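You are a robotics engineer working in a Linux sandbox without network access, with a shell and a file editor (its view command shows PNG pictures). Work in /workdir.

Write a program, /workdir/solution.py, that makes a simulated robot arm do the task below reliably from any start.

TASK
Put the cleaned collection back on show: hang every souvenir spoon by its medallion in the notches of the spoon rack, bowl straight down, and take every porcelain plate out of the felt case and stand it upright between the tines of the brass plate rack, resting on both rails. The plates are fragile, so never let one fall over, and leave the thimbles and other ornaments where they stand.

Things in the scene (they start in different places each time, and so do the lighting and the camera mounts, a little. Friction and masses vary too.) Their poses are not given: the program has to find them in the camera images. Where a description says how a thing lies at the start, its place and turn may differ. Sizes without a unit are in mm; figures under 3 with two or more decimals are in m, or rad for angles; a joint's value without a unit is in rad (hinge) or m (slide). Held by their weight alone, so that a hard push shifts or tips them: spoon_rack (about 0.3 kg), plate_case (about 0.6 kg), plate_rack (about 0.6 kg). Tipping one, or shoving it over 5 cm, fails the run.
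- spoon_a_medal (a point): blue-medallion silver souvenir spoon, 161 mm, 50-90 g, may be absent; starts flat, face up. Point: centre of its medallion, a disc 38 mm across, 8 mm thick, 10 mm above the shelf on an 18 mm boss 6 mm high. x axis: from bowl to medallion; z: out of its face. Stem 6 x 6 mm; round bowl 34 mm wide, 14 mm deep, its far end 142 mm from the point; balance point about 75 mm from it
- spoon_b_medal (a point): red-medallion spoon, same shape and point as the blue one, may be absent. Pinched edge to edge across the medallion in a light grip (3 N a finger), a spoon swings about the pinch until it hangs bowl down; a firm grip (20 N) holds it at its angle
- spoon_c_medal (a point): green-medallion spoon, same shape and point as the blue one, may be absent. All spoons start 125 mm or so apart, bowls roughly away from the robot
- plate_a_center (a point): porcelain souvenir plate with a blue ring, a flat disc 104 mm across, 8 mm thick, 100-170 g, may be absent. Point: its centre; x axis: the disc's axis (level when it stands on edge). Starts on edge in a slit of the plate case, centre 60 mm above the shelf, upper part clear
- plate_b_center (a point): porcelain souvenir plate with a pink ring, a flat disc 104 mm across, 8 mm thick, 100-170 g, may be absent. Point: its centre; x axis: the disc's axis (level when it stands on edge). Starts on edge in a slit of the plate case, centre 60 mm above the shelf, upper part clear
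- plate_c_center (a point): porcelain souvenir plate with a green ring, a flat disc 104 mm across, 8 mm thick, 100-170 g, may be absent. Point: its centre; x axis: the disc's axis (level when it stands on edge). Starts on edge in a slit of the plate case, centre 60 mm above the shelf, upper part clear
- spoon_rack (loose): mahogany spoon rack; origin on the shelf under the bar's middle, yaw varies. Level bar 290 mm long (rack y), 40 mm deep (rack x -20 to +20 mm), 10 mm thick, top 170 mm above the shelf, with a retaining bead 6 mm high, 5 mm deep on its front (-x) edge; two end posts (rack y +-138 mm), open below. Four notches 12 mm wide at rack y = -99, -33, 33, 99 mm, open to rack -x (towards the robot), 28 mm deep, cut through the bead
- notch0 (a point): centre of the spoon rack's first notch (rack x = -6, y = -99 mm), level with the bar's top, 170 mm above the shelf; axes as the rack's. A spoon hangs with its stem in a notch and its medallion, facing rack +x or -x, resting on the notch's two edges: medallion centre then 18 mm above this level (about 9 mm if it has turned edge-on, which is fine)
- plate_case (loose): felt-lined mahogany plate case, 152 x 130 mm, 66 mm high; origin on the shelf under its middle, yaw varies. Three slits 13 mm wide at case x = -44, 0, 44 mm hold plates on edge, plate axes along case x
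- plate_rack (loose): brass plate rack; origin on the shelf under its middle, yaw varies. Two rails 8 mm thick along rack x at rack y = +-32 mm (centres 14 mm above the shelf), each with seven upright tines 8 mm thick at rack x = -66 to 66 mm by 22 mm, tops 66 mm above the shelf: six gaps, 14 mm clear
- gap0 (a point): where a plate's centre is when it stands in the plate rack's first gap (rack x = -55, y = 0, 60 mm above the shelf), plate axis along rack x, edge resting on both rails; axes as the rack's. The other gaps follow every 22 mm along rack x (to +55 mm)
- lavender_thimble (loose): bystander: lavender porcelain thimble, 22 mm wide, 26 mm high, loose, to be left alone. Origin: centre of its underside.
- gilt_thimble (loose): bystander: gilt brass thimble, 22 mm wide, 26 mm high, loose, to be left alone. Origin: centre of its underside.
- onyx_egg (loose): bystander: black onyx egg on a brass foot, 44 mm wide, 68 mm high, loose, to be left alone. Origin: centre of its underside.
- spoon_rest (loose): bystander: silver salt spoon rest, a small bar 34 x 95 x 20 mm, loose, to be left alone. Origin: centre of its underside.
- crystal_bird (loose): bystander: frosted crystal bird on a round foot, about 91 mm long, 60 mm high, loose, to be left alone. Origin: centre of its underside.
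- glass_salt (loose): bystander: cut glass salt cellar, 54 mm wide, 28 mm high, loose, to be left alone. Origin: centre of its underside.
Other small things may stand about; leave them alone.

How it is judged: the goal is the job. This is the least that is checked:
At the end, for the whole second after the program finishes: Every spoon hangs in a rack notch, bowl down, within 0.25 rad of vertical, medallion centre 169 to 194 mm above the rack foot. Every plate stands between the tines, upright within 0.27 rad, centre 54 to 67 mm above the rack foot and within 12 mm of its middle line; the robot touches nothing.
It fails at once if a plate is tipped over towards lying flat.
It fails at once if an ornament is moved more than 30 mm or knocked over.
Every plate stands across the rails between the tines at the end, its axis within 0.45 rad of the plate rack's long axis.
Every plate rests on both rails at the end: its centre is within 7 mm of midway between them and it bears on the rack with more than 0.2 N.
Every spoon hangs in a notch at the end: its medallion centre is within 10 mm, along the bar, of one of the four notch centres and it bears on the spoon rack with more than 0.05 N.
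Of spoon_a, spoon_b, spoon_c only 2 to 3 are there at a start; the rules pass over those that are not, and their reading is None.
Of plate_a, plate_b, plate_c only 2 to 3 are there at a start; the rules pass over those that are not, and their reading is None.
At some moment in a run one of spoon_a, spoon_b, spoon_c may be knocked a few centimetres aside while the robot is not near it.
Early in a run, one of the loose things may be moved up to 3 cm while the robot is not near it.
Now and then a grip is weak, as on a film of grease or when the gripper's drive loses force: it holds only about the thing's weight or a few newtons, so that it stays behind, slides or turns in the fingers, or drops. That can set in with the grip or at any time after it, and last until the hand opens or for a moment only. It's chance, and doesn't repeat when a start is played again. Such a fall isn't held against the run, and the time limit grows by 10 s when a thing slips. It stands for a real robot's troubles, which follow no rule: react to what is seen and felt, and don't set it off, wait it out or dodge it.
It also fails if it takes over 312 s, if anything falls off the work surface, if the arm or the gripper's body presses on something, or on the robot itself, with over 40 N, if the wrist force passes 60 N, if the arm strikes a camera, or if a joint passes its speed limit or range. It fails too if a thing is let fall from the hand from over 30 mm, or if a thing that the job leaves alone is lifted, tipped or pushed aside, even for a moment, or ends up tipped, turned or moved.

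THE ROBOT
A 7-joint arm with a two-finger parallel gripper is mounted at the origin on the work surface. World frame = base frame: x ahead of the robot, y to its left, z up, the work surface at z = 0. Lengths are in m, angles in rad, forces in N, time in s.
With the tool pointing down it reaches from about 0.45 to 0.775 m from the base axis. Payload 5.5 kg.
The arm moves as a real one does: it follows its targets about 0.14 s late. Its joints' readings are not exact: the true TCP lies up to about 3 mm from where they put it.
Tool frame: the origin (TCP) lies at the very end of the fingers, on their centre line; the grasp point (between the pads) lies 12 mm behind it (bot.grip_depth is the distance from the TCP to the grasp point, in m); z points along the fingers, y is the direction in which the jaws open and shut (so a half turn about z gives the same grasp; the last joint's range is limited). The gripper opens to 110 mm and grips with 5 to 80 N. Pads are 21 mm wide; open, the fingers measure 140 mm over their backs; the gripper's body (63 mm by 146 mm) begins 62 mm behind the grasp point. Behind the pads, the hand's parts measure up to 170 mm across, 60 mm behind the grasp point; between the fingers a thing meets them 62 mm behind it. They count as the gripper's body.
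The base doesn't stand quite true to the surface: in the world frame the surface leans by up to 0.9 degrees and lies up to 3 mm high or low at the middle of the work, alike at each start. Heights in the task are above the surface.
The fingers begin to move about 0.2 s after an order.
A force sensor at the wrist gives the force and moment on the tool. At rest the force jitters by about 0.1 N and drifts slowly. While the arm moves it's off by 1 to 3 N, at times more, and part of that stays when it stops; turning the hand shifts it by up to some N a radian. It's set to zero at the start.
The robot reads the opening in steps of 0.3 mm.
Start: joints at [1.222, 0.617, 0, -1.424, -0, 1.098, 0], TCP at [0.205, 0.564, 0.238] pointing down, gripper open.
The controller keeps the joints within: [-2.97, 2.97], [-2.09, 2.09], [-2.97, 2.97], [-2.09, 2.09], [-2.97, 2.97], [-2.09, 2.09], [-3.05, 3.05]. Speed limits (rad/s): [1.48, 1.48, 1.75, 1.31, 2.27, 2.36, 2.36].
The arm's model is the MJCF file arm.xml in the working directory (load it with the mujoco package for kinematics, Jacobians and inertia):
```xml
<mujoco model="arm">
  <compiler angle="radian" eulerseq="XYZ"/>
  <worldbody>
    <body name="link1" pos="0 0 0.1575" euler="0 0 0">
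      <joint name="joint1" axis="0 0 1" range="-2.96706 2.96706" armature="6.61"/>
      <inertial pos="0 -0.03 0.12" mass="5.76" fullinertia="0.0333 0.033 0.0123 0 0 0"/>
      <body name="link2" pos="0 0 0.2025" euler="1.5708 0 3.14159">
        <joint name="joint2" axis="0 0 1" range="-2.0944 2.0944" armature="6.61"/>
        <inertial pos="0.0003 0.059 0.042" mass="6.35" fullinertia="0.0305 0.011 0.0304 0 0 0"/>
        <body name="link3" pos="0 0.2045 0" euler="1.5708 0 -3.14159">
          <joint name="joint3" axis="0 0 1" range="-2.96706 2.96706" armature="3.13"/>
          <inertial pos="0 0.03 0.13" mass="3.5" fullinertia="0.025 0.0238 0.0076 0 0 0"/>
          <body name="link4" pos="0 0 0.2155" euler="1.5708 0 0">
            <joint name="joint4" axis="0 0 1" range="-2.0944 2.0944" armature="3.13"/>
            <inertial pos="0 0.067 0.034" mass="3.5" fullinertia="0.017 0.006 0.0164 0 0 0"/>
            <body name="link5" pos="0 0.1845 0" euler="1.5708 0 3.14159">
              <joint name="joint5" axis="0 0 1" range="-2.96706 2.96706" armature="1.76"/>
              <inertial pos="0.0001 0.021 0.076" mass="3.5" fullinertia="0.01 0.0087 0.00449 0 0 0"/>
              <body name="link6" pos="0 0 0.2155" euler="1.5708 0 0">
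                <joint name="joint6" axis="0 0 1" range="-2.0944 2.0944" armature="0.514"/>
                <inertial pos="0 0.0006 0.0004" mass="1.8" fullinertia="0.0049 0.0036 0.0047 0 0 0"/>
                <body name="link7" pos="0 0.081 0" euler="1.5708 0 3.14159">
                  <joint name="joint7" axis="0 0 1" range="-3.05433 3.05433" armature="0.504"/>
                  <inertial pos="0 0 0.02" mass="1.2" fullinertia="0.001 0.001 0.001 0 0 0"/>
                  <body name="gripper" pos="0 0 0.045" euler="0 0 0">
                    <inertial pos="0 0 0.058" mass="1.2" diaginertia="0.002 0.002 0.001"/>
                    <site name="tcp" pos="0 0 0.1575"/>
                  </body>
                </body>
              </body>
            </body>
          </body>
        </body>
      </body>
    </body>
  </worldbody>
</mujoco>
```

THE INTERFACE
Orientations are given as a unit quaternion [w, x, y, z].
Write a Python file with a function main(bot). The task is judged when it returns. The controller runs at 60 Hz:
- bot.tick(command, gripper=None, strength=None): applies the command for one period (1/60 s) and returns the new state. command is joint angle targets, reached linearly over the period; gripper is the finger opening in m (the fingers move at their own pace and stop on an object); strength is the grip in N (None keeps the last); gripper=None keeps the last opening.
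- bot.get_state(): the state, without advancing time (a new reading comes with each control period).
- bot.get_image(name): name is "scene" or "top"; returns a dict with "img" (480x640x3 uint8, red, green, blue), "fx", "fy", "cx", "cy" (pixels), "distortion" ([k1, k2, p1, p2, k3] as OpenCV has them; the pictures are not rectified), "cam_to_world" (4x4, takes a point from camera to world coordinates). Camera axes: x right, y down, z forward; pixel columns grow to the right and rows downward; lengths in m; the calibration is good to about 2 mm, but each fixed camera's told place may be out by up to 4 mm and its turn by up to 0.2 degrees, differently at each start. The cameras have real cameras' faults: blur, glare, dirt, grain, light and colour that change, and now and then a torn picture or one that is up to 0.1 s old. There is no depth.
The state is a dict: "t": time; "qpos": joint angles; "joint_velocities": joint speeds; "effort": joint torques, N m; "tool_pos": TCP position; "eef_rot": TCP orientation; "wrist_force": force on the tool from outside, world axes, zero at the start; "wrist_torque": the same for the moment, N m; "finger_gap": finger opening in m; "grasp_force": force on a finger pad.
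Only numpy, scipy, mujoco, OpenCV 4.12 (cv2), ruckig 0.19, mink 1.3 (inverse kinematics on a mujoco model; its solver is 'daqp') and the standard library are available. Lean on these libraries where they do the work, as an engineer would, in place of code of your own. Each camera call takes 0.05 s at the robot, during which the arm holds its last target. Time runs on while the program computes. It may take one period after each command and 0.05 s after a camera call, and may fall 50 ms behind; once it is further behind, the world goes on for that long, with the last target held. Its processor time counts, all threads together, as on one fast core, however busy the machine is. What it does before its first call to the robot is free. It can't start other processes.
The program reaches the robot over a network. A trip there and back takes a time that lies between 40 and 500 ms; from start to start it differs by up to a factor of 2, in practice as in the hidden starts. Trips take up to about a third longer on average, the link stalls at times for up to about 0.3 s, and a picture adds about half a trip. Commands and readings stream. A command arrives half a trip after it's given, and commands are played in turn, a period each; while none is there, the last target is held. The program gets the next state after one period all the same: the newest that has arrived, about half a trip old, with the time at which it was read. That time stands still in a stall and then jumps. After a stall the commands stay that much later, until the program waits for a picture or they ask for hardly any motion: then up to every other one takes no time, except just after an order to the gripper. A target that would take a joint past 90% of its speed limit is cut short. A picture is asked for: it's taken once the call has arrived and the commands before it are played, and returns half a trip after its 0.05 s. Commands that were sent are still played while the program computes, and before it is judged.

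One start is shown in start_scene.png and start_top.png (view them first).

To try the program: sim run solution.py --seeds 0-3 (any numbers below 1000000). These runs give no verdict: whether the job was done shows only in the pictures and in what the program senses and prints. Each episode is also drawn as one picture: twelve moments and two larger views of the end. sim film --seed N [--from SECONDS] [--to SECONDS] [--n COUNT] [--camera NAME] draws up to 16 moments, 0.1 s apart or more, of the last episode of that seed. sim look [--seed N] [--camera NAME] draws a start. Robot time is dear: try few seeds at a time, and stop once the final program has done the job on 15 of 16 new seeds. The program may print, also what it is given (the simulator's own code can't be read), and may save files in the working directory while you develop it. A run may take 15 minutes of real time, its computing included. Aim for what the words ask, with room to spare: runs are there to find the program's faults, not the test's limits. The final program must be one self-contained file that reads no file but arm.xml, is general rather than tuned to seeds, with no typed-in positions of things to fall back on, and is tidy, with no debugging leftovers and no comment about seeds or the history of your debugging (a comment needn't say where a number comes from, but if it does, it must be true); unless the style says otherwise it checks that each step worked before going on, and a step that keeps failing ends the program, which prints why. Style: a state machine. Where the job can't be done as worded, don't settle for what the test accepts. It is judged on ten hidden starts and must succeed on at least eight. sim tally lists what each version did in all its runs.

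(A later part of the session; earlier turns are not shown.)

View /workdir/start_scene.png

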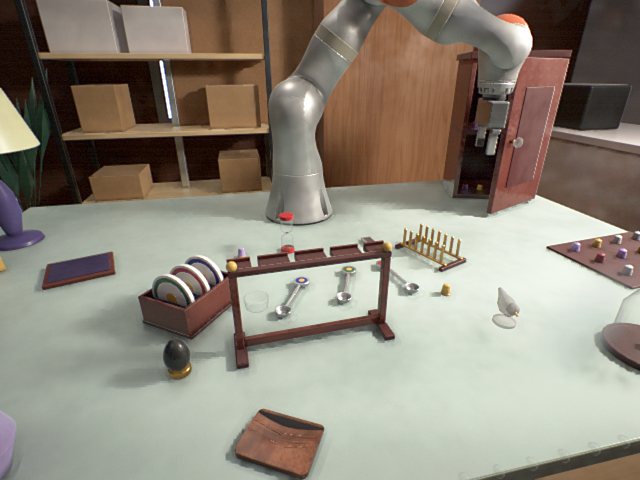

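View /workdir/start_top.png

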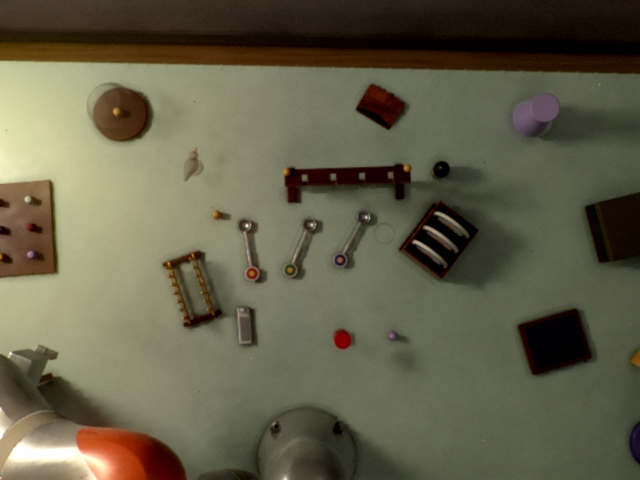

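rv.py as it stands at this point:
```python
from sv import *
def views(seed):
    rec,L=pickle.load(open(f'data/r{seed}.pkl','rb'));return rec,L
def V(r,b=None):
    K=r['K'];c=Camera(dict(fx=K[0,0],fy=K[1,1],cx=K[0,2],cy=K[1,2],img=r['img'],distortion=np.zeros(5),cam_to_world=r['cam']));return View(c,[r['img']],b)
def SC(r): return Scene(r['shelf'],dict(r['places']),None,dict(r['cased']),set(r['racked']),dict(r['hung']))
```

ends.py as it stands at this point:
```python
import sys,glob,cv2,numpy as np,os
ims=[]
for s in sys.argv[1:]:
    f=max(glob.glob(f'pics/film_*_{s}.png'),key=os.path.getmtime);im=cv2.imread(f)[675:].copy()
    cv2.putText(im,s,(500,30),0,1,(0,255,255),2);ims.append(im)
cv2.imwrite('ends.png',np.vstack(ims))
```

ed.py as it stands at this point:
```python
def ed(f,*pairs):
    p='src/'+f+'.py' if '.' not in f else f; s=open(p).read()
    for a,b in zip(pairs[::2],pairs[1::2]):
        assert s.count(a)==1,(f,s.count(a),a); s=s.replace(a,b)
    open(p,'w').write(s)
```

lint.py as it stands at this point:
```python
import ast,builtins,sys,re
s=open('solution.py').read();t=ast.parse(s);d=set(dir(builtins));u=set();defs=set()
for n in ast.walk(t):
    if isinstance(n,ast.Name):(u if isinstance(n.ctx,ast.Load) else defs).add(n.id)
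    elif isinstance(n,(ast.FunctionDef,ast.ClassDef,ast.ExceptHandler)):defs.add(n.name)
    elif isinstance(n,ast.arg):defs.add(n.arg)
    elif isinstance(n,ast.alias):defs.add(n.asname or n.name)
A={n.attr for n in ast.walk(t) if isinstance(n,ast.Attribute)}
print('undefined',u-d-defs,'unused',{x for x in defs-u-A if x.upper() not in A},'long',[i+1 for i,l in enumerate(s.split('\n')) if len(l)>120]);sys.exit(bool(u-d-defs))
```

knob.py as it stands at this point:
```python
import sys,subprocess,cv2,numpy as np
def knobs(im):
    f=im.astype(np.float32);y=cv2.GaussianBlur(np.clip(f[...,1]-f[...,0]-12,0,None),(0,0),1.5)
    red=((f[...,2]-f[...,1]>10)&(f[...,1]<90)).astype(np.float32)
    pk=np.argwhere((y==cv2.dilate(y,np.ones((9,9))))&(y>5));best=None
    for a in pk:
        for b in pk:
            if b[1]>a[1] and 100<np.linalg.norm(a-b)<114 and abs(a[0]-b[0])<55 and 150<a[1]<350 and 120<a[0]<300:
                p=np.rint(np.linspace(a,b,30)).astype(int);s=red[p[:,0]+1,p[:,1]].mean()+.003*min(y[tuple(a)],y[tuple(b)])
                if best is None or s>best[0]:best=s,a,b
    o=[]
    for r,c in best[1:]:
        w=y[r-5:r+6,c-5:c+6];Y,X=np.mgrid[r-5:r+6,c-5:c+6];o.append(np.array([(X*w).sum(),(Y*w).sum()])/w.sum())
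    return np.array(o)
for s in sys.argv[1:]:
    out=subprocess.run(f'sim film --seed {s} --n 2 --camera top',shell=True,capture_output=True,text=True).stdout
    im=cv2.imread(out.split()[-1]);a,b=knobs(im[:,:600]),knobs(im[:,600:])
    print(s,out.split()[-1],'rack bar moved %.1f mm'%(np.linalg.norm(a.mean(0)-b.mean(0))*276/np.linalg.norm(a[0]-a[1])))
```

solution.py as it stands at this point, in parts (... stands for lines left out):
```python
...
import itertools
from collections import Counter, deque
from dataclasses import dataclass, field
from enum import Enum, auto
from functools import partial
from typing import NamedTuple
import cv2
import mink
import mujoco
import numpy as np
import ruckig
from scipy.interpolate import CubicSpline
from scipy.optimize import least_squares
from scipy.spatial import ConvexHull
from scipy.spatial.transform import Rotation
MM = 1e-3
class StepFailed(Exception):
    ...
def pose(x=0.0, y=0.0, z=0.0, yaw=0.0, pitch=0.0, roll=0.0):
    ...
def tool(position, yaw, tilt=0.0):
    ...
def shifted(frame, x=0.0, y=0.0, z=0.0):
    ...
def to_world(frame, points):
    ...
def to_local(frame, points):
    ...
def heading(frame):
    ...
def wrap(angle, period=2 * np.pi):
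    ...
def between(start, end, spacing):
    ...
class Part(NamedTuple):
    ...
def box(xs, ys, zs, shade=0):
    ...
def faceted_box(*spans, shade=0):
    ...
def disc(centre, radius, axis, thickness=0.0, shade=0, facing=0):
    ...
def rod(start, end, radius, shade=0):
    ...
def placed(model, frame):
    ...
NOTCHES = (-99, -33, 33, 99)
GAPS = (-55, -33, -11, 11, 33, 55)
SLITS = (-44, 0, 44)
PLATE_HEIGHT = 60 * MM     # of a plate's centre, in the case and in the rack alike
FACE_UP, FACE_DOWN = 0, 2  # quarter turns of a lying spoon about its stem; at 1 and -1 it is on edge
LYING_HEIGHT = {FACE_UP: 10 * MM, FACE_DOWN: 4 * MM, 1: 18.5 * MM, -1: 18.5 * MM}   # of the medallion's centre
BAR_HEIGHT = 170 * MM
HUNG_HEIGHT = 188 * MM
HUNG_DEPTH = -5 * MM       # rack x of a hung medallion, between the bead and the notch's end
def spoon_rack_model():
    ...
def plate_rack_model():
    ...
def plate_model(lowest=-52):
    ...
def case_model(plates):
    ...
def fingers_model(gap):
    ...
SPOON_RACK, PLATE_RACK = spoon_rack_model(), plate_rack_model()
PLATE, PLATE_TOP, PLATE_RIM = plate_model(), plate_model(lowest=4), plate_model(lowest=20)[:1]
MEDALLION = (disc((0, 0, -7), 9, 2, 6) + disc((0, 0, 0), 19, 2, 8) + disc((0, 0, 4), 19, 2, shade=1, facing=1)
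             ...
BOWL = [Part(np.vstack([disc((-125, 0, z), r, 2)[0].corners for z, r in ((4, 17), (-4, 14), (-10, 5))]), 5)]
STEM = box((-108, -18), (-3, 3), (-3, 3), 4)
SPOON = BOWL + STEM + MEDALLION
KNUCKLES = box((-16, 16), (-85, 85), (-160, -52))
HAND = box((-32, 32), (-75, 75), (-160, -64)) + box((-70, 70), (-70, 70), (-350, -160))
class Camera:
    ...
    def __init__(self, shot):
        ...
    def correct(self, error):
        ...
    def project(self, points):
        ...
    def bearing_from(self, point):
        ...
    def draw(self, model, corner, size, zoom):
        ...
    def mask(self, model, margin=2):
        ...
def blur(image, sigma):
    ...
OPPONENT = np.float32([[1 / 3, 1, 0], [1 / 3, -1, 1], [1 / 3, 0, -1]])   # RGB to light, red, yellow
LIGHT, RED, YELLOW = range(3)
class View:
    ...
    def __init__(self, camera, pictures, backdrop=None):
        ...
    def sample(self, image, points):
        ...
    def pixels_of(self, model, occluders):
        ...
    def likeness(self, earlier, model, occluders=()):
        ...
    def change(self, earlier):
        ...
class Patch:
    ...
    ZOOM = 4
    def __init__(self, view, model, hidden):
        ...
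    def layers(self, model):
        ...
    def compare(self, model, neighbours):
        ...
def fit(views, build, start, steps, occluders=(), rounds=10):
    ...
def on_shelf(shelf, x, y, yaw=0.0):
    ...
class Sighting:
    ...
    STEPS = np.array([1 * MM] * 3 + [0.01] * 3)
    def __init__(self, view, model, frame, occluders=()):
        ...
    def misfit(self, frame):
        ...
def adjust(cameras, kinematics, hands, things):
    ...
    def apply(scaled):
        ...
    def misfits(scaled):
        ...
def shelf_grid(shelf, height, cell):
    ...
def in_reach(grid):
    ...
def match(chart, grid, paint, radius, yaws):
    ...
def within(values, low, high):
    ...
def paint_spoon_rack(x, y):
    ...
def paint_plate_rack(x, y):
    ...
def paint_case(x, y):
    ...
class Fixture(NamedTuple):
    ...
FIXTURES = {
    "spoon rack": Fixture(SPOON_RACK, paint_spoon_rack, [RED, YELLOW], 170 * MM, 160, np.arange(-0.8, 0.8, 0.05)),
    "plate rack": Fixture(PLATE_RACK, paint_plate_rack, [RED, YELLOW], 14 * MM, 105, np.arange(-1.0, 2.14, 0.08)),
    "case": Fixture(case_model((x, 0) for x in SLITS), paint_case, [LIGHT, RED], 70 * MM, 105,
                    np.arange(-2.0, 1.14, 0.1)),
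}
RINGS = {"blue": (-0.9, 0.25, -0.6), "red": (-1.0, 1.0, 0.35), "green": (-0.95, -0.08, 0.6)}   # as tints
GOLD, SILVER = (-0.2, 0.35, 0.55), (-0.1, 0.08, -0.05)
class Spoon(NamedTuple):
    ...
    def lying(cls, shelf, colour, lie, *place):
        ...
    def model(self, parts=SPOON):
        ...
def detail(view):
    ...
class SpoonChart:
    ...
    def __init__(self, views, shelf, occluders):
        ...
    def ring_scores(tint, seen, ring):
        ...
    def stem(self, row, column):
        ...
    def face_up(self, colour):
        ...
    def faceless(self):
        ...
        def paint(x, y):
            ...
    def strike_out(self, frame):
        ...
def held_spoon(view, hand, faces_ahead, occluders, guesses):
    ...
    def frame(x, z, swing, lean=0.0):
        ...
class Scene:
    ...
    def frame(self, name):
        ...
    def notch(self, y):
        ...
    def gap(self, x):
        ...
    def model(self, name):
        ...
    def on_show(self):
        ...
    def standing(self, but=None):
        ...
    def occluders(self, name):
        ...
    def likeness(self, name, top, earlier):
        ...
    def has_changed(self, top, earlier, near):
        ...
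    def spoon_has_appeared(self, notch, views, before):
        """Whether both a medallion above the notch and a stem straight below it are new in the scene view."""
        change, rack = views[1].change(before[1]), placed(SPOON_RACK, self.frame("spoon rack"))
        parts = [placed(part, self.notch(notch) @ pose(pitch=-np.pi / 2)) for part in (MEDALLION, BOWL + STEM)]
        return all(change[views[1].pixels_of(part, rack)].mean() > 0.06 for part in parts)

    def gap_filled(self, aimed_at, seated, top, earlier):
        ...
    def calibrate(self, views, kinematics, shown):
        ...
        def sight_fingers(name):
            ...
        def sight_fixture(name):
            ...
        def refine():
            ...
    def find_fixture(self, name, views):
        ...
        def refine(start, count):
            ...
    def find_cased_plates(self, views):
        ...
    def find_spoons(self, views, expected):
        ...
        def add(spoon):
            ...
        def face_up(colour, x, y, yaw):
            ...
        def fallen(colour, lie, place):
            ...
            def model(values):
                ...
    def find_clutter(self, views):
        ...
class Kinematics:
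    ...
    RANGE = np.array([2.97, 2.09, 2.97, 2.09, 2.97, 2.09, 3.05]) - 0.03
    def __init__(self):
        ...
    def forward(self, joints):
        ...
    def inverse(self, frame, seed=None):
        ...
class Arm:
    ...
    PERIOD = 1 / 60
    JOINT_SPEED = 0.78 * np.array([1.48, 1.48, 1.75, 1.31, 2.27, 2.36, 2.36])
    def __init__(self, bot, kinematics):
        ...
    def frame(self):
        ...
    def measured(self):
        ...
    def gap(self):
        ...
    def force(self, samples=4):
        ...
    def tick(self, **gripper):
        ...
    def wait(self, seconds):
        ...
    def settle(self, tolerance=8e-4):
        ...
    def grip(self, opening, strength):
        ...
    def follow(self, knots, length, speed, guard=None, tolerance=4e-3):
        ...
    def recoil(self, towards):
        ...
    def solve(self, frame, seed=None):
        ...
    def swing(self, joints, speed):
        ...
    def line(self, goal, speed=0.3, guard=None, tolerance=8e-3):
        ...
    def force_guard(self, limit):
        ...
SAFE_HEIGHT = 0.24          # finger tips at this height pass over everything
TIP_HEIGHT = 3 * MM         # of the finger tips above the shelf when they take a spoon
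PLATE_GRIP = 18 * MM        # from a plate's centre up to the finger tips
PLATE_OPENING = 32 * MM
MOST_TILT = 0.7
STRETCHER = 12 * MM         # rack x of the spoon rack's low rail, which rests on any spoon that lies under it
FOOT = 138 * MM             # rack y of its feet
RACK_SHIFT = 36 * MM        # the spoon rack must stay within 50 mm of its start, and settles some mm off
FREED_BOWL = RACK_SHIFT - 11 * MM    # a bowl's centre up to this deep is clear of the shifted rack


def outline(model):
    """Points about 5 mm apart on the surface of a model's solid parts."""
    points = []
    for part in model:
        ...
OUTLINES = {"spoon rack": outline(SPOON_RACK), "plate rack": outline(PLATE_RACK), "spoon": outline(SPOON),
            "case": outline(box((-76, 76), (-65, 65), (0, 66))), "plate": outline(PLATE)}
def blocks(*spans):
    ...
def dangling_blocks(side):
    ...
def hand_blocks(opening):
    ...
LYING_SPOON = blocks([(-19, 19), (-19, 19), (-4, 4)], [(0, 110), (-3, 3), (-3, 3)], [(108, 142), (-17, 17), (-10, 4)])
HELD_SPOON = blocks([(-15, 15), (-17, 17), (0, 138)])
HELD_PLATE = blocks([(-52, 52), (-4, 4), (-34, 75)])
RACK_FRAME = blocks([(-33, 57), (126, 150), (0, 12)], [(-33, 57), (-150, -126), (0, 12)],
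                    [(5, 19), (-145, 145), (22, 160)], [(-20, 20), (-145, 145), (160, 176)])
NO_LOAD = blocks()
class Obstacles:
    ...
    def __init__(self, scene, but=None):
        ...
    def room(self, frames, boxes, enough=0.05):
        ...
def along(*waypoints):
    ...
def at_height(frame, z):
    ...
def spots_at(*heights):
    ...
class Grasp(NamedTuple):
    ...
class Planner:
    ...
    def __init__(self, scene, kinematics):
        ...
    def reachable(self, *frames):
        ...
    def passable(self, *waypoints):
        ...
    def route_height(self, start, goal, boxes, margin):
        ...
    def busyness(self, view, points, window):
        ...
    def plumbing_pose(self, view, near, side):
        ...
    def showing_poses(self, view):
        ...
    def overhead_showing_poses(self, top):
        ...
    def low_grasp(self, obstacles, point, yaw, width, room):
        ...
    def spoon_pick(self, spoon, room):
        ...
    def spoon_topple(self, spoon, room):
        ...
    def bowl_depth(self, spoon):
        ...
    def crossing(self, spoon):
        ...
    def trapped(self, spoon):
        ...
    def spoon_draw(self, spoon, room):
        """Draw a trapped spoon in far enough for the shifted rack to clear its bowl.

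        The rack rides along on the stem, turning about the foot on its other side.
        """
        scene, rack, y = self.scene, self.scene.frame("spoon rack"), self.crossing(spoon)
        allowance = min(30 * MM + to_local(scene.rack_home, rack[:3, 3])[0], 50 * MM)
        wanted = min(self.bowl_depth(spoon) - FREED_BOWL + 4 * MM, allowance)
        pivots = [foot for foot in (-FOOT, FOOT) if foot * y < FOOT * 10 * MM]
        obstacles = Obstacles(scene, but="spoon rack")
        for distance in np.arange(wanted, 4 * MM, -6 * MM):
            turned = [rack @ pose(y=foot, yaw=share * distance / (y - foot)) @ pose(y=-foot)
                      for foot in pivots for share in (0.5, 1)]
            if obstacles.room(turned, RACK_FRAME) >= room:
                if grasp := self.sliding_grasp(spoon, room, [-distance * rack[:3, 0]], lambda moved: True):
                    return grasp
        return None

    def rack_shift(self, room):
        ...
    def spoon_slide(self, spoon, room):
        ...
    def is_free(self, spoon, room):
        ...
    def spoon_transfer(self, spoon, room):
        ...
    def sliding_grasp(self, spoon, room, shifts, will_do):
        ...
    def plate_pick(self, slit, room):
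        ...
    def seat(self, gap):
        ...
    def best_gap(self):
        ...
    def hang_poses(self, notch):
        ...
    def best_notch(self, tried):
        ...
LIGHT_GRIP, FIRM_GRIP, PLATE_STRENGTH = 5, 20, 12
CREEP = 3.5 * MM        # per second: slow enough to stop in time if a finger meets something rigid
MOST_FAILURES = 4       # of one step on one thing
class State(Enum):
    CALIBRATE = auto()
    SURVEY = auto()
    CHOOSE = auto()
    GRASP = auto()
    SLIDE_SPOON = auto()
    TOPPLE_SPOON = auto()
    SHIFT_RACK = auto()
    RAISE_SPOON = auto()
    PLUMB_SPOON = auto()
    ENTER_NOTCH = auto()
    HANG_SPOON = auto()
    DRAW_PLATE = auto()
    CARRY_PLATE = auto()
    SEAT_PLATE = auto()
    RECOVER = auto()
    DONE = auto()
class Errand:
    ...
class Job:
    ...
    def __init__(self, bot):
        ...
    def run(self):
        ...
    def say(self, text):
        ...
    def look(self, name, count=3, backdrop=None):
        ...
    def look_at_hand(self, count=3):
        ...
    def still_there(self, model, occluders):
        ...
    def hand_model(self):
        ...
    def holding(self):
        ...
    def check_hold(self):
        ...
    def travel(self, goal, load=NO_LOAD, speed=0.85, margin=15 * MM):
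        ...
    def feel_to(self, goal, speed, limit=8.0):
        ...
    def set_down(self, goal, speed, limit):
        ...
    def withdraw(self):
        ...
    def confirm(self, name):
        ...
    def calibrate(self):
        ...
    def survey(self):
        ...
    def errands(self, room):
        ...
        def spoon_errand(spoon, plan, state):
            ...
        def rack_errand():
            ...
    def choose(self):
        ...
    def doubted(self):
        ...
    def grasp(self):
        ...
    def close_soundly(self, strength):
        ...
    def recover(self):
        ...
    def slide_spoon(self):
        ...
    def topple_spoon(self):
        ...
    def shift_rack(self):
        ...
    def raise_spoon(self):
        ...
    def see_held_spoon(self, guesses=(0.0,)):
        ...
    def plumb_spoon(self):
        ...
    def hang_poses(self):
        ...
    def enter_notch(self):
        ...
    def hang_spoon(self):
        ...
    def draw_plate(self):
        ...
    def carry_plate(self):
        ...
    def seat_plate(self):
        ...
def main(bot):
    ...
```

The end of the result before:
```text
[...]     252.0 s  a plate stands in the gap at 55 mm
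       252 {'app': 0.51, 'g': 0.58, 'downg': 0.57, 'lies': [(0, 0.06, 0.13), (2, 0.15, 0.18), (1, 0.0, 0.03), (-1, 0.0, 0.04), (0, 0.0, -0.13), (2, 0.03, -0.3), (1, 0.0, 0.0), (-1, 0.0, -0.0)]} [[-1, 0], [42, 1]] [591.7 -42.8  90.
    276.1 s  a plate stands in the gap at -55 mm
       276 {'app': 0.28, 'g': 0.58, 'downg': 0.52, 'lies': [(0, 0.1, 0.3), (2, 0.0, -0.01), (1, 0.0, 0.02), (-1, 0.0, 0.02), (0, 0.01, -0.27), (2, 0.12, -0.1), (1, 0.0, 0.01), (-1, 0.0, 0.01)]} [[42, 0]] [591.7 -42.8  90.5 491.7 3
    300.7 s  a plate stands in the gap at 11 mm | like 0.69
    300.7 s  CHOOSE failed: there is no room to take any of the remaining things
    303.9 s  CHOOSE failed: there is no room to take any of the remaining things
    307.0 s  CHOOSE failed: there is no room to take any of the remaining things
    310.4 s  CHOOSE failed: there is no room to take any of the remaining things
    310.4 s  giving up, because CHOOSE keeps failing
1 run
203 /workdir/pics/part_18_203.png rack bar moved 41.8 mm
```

```bash
cd /workdir && export OMP_NUM_THREADS=1 OPENBLAS_NUM_THREADS=1; cat > ap.py <<'E'
from rv import *
P,N=[],[]
for s in (203,100,105,43,33,1,8,23,5,2,4):
    rec,L=views(s);sv=[r for r in rec if r['st']=='survey' and r['n']=='scene']
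    for a,b,c in zip(sv,sv[1:],sv[2:]):
        if 'hung' not in b or np.abs(np.array(b['places']['spoon rack'])-c['places']['spoon rack'])[:2].max()>.004: continue
        va,vb,sc=V(a),V(b),SC(b);ch=vb.change(va);rack=placed(SPOON_RACK,sc.frame('spoon rack'))
        for n in set(NOTCHES)-set(b['hung']):
            v=[round(float(ch[vb.pixels_of(placed(p,sc.notch(n)@pose(pitch=-np.pi/2)),rack)].mean()),3) for p in (MEDALLION,BOWL+STEM)]
            (P if n in c['hung'] else N).append((min(v),s,round(b['t']),n,v))
print(len(P),sorted(P)[:8]);print(len(N),sorted(N)[::-1][:14])
E
python ap.py; python ends.py 203
```

View /workdir/ends.png

```text
29 [(0.085, 203, 67, 33, [0.178, 0.085]), (0.09, 203, 97, -33, [0.177, 0.09]), (0.122, 1, 250, 99, [0.251, 0.122]), (0.133, 100, 170, -99, [0.347, 0.133]), (0.134, 5, 67, -33, [0.226, 0.134]), (0.139, 5, 143, -99, [0.266, 0.139]), (0.14, 100, 99, 33, [0.305, 0.14]), (0.141, 1, 219, 33, [0.269, 0.141])]
139 [(0.058, 203, 227, 99, [0.085, 0.058]), (0.037, 5, 187, 99, [0.041, 0.037]), (0.025, 5, 165, 99, [0.025, 0.067]), (0.025, 5, 83, -99, [0.025, 0.026]), (0.025, 5, 67, -99, [0.025, 0.026]), (0.024, 5, 114, -99, [0.024, 0.029]), (0.024, 5, 67, 99, [0.024, 0.025]), (0.022, 5, 143, 99, [0.022, 0.022]), (0.022, 5, 83, 99, [0.024, 0.022]), (0.021, 100, 99, -99, [0.021, 0.023]), (0.021, 5, 114, 99, [0.023, 0.021]), (0.02, 100, 170, 99, [0.02, 0.021]), (0.02, 100, 140, -99, [0.02, 0.023]), (0.02, 100, 127, -99, [0.02, 0.022])]
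```

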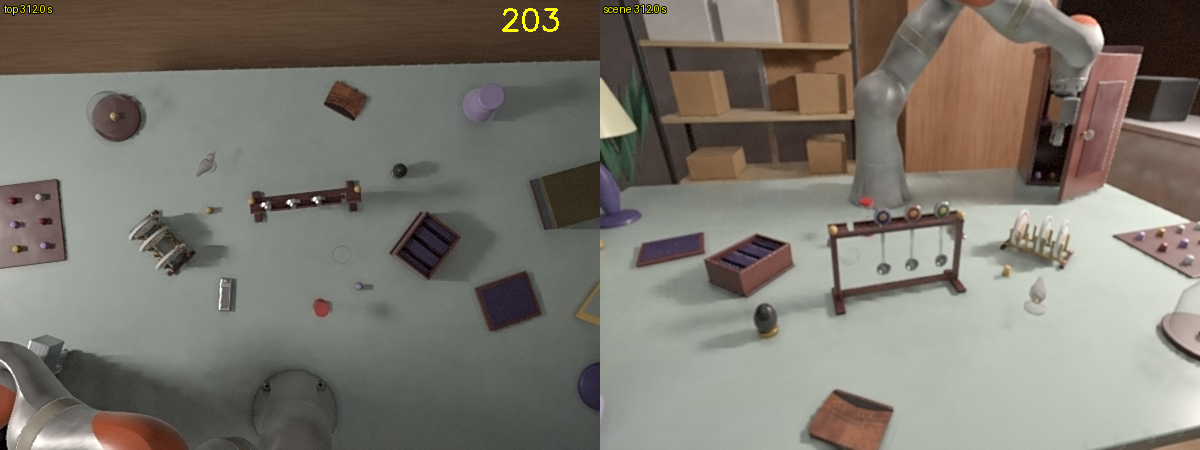

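```bash
cd /workdir && export OMP_NUM_THREADS=1 OPENBLAS_NUM_THREADS=1; python - <<'E'
from rv import *
rec,L=views(203);o=[]
for r in rec:
    if r['st']=='survey' and 190<r['t']<230:
        v=V(r);sc=SC(r);c=v.camera.project(to_world(sc.frame('spoon rack'),(0,0.02,.14))).astype(int)
        o.append(cv2.resize(r['img'][c[1]-55:c[1]+55,c[0]-75:c[0]+75,::-1],None,fx=4,fy=4,interpolation=cv2.INTER_CUBIC))
cv2.imwrite('t.png',np.vstack([np.hstack(o[:2]),np.hstack(o[2:4])]))
E
grep RAISE out | cut -c150-
```

View /workdir/t.png

```text
eld 2.6 -4.4 sw0.26 ln-0.00 q0.71 | held 2.7 -4.2 sw0.06 ln-0.00 q0.67 | held 1.8 -4.8 sw0.06 ln0.01 q0.81 | down at 7.6 peak 10.2
held 0.4 -7.0 sw0.18 ln-0.02 q0.47 | held 1.9 -6.6 sw0.10 ln-0.01 q0.47 | held 2.6 -6.2 sw0.12 ln0.01 q0.83 | down at 5.8 peak 9.1
68 | held 3.2 -6.1 sw0.05 ln-0.03 q0.68 | held 1.3 -6.7 sw0.05 ln-0.02 q0.73 | down at 4.8 peak 10.8
```

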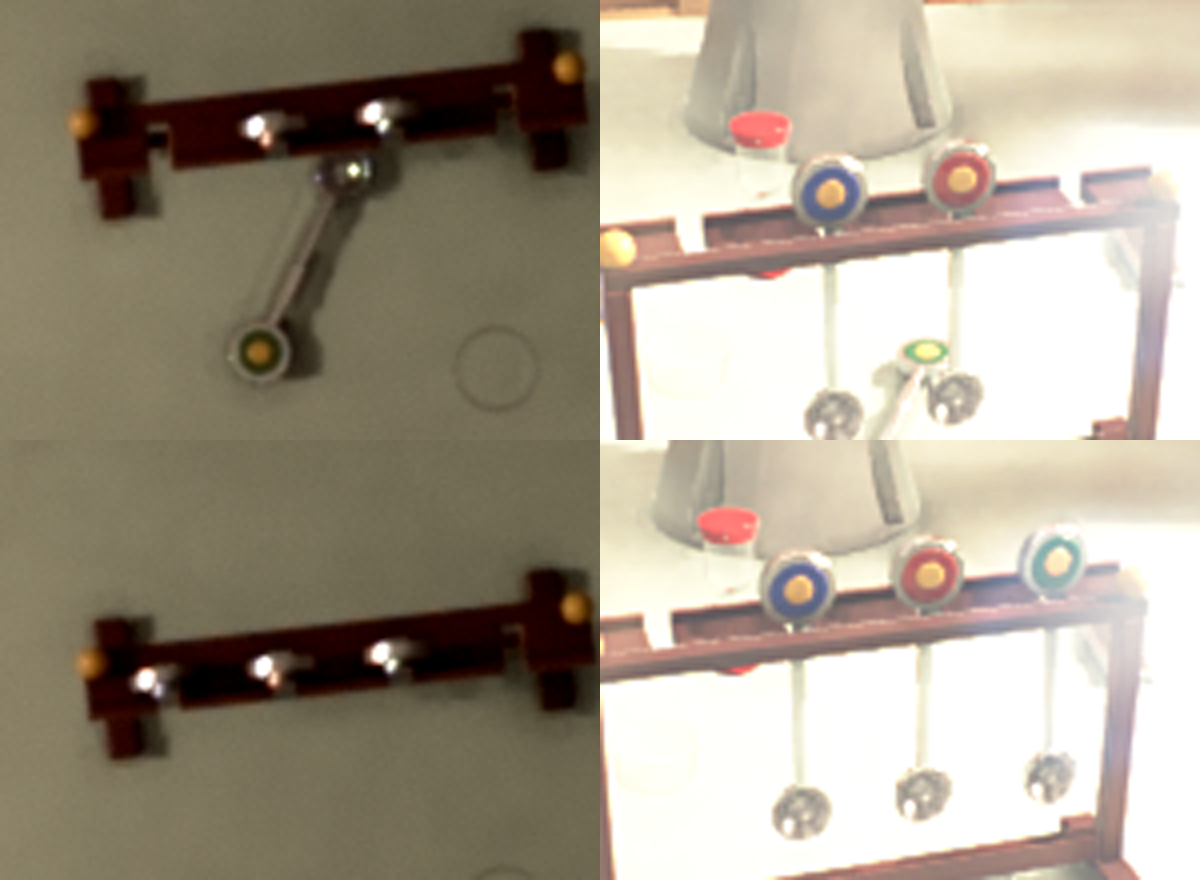

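```bash
cd /workdir && export OMP_NUM_THREADS=1 OPENBLAS_NUM_THREADS=1; sed -e "s/r\['n'\]=='scene'/r['n']=='top'/; s/,rack)\]/,[])]/; s/(MEDALLION,BOWL+STEM)/(MEDALLION,)/" ap.py > ap2.py; python ap2.py
```

```text
29 [(0.308, 1, 250, 99, [0.308]), (0.331, 1, 219, 33, [0.331]), (0.414, 5, 114, 33, [0.414]), (0.442, 1, 141, -33, [0.442]), (0.445, 5, 143, -99, [0.445]), (0.461, 5, 67, -33, [0.461]), (0.472, 105, 129, 33, [0.472]), (0.486, 2, 61, -33, [0.486])]
142 [(0.779, 203, 227, 99, [0.779]), (0.379, 1, 79, -99, [0.379]), (0.227, 1, 79, 99, [0.227]), (0.218, 1, 79, -33, [0.218]), (0.156, 43, 103, 99, [0.156]), (0.152, 1, 141, 99, [0.152]), (0.144, 43, 103, -99, [0.144]), (0.141, 43, 103, -33, [0.141]), (0.135, 203, 67, -33, [0.135]), (0.133, 1, 141, -99, [0.133]), (0.121, 1, 141, 33, [0.121]), (0.101, 203, 97, -99, [0.101]), (0.099, 43, 209, 99, [0.099]), (0.098, 4, 147, -99, [0.098])]
```

```bash
cd /workdir && python - <<'E'
from ed import ed
ed('40_survey','''        """Whether both a medallion above the notch and a stem straight below it are new in the scene view."""
''','''        """Whether both a medallion above the notch and a stem straight below it are new in the scene view.

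        Glare may leave only a trace of them, which will do if the medallion is plain from above.
        """
''','''        return all(change[views[1].pixels_of(part, rack)].mean() > 0.06 for part in parts)
''','''        from_above = views[0].change(before[0])[views[0].camera.mask(parts[0], 0)].mean()
        enough = 0.025 if from_above > 0.3 else 0.06
        return all(change[views[1].pixels_of(part, rack)].mean() > enough for part in parts)
''')
ed('60_plan','''        wanted = min(self.bowl_depth(spoon) - FREED_BOWL + 4 * MM, allowance)
''','''        excess = self.bowl_depth(spoon) - FREED_BOWL
        wanted = min(excess + 9 * MM, allowance) if excess > 0 else 0.0
''','''FREED_BOWL = RACK_SHIFT - 11 * MM    # a bowl's centre up to this deep is clear of the shifted rack''',
'''FREED_BOWL = RACK_SHIFT - 6 * MM    # a bowl whose centre lies no deeper can be drawn from the shifted rack''')
E
cat src/*.py | grep -v '#DBG' > solution.py; python lint.py; sim run solution.py --seeds 204-209 | sed 's/(forces smoothed.*limit)//'; python ends.py 204 205 206; cp ends.png e1.png; python ends.py 207 208 209; sim tally | tail -1
```

View /workdir/e1.png

View /workdir/ends.png

```text
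undefined set() unused {'main', '_', '__init__'} long []
seed 204: ran (226.47 s, 14.01 s of it while the program computed)
  peaks : {'wrist_N': 19.43, 'joint_speed': 0.78}
  printed:
     64.8 s  the red spoon hangs in the notch at 33 mm
     77.8 s  moved the spoon rack to free a spoon that lay under it
    111.5 s  the blue spoon hangs in the notch at -33 mm
    138.4 s  the spoon rack has moved
    154.2 s  the green spoon hangs in the notch at 99 mm
    176.9 s  a plate stands in the gap at 55 mm
    200.1 s  a plate stands in the gap at -55 mm
    223.0 s  a plate stands in the gap at 11 mm
    223.0 s  done: 3 spoons hang and 3 plates stand
seed 205: ran (196.8 s, 14.07 s of it while the program computed)
  peaks : {'wrist_N': 17.37, 'joint_speed': 0.78}
  printed:
     60.7 s  the red spoon hangs in the notch at -33 mm
     87.0 s  the green spoon hangs in the notch at 33 mm
    100.5 s  moved the blue spoon to where it has more room
    129.1 s  the blue spoon hangs in the notch at -99 mm
    150.6 s  a plate stands in the gap at 55 mm
    171.8 s  a plate stands in the gap at -55 mm
    193.4 s  a plate stands in the gap at 11 mm
    193.4 s  done: 3 spoons hang and 3 plates stand
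seed 206: ran (235.17 s, 16.09 s of it while the program computed)
  peaks : {'wrist_N': 22.65, 'joint_speed': 0.78}
  printed:
     53.6 s  moved the blue spoon to where it has more room
     69.9 s  moved the spoon rack to free a spoon that lay under it
    108.9 s  the blue spoon hangs in the notch at 33 mm
    122.9 s  moved the green spoon to where it has more room
    134.6 s  the grip is weak; taking hold again
    157.7 s  the green spoon hangs in the notch at -33 mm
    181.8 s  a plate stands in the gap at 55 mm
    205.7 s  a plate stands in the gap at -55 mm
    231.1 s  a plate stands in the gap at 11 mm
    231.1 s  done: 2 spoons hang and 3 plates stand
seed 207: ran (206.1 s, 13.6 s of it while the program computed)
  peaks : {'wrist_N': 22.78, 'joint_speed': 0.78}
  printed:
     69.4 s  the blue spoon hangs in the notch at 33 mm
     84.3 s  moved the green spoon to where it has more room
     99.2 s  RAISE_SPOON failed: the thing is not in the hand (opening 0.6 mm)
    136.4 s  the green spoon hangs in the notch at -33 mm
    157.9 s  a plate stands in the gap at 55 mm
    180.1 s  a plate stands in the gap at -55 mm
    202.3 s  a plate stands in the gap at 11 mm
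    202.3 s  done: 2 spoons hang and 3 plates stand
seed 208: ran (272.32 s, 19.8 s of it while the program computed)
  peaks : {'wrist_N': 20.85, 'joint_speed': 0.78}
  printed:
     48.2 s  moved the red spoon to where it has more room
     63.2 s  moved the red spoon to where it has more room
     78.1 s  moved the red spoon to where it has more room
     92.7 s  moved the red spoon to where it has more room
    123.2 s  the green spoon hangs in the notch at 33 mm
    136.4 s  moved the spoon rack to free a spoon that lay under it
    152.2 s  moved the red spoon to where it has more room
    167.0 s  moved the spoon rack to free a spoon that lay under it
    203.1 s  the red spoon hangs in the notch at -33 mm
    225.0 s  a plate stands in the gap at 55 mm
    246.4 s  a plate stands in the gap at -55 mm
    268.8 s  a plate stands in the gap at 11 mm
    268.8 s  done: 2 spoons hang and 3 plates stand
seed 209: ran (194.4 s, 13.48 s of it while the program computed)
  peaks : {'wrist_N': 23.27, 'joint_speed': 0.78}
  printed:
     65.1 s  the blue spoon hangs in the notch at -33 mm
     92.8 s  the green spoon hangs in the notch at 33 mm
    124.9 s  the red spoon hangs in the notch at -99 mm
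    146.2 s  a plate stands in the gap at 55 mm
    168.4 s  a plate stands in the gap at -55 mm
    190.6 s  a plate stands in the gap at 11 mm
    190.6 s  done: 3 spoons hang and 3 plates stand
seed 204 drawn, picture: /workdir/pics/film_98_204.png
seed 205 drawn, picture: /workdir/pics/film_98_205.png
seed 206 drawn, picture: /workdir/pics/film_98_206.png
seed 207 drawn, picture: /workdir/pics/film_98_207.png
seed 208 drawn, picture: /workdir/pics/film_98_208.png
seed 209 drawn, picture: /workdir/pics/film_98_209.png
6 run
version 18, solution.py as it stands: 6 runs, on seeds 204-209; peak wrist force 23 N, highest fall 14 mm, largest shift of a thing to be left alone 0 mm
```

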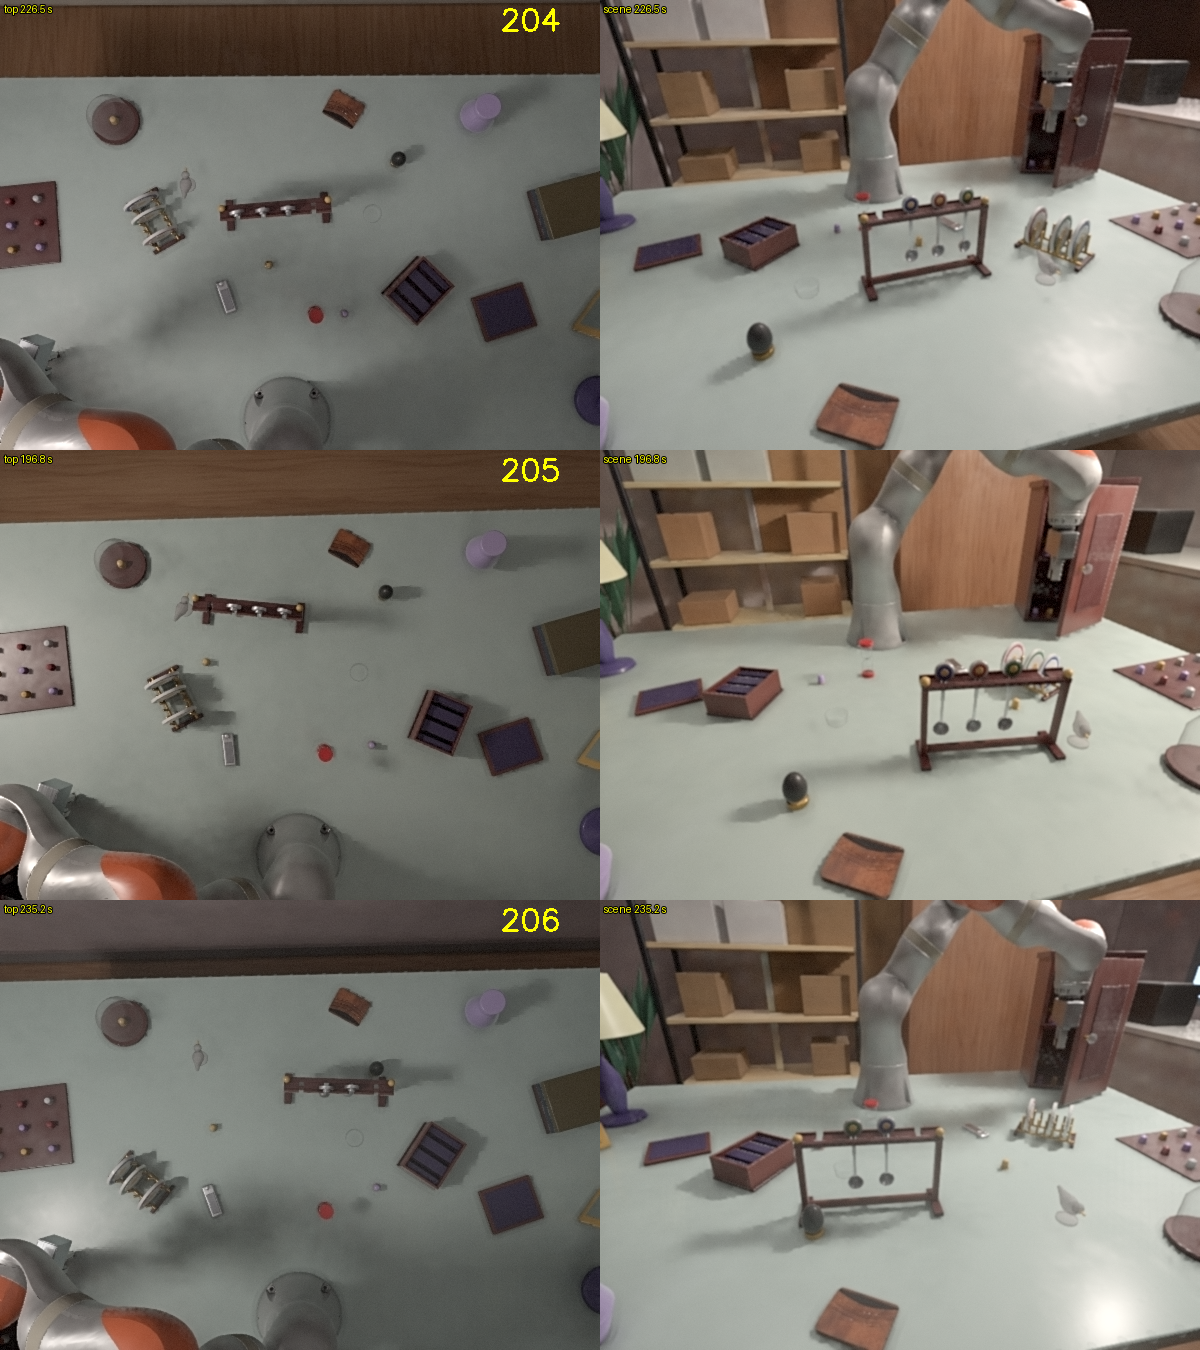

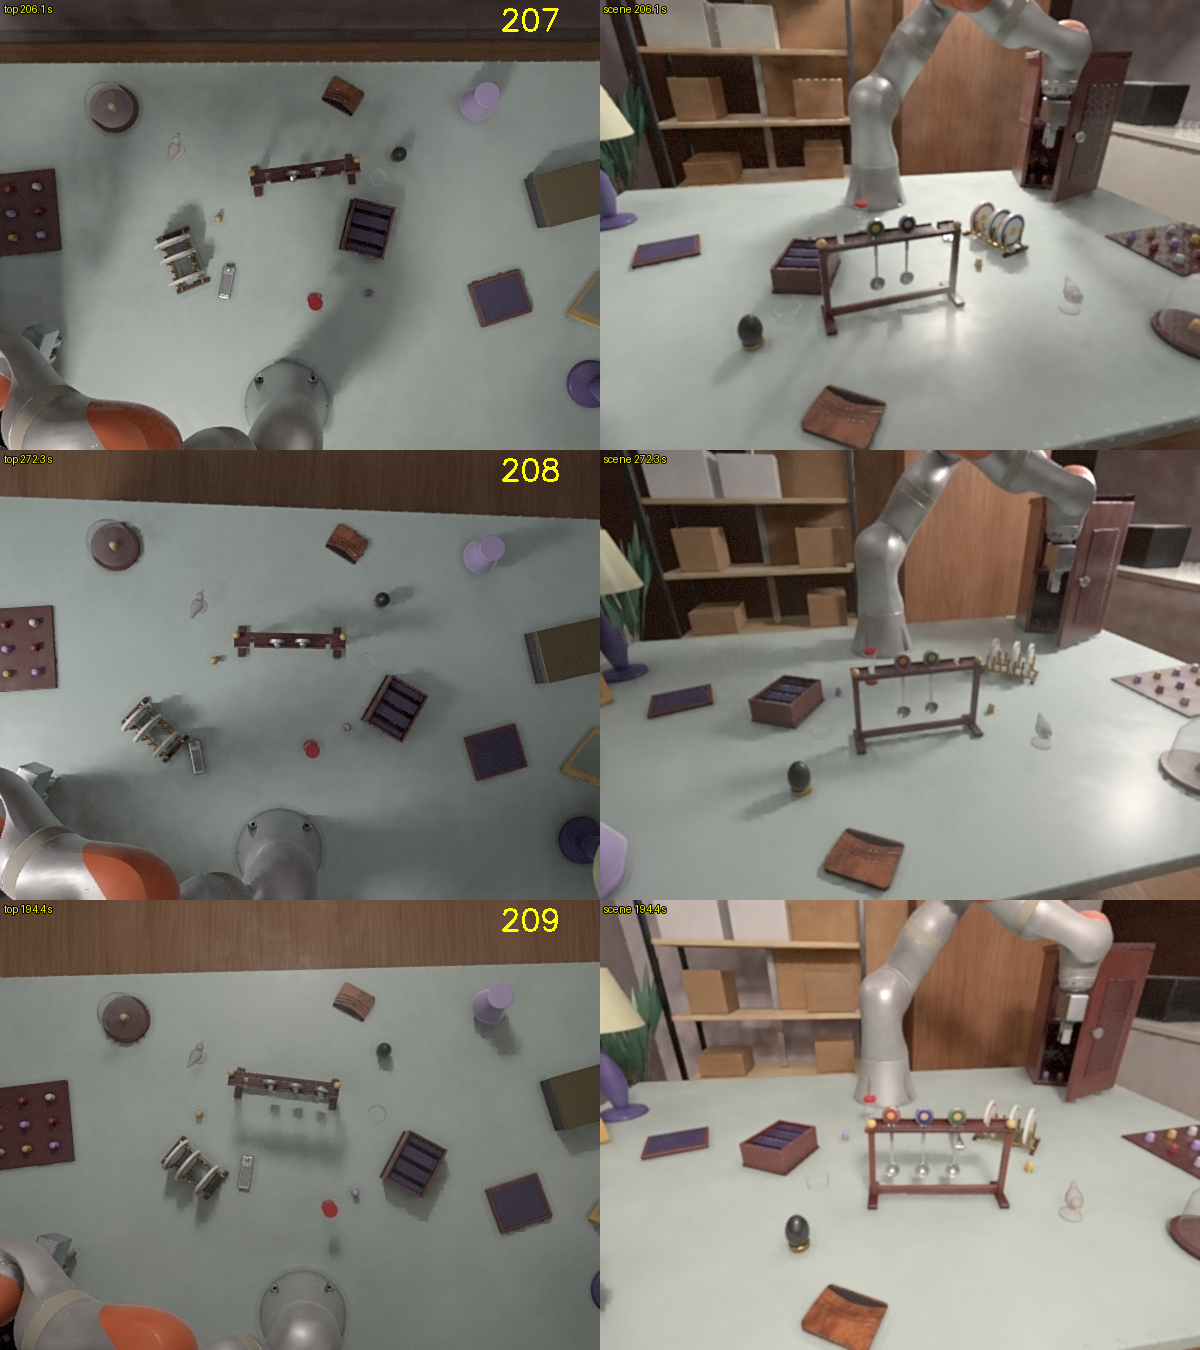

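```bash
cd /workdir && python knob.py 204 205 206 207 208 209; cat > crop.py <<'E'
import sys,subprocess,cv2,numpy as np
def crops(s,ts,y,x):
    o=[]
    for a,b in zip(ts[::2],ts[1::2]):
        im=cv2.imread(subprocess.run(f'sim film --seed {s} --from {a} --to {b} --n 2 --camera top',shell=True,capture_output=True,text=True).stdout.split()[-1])
        for k in (0,600):
            c=cv2.resize(im[y:y+110,k+x:k+x+160],None,fx=2.5,fy=2.5,interpolation=cv2.INTER_CUBIC);c[:14,:70]=im[:14,k:k+70];o.append(c)
    return np.vstack([np.hstack(o[i:i+3]) for i in range(0,len(o),3)])
E
python -c "
from crop import *
cv2.imwrite('t.png',np.vstack([crops(204,[0,68,83,114,126,157],180,200),crops(208,[0,53,68,98,141,157],165,215)]))"
```

View /workdir/t.png

```text
204 /workdir/pics/part_19_204.png rack bar moved 35.5 mm
205 /workdir/pics/part_20_205.png rack bar moved 0.3 mm
206 /workdir/pics/part_21_206.png rack bar moved 36.1 mm
207 /workdir/pics/part_22_207.png rack bar moved 0.1 mm
208 /workdir/pics/part_23_208.png rack bar moved 36.1 mm
209 /workdir/pics/part_24_209.png rack bar moved 25.6 mm
```

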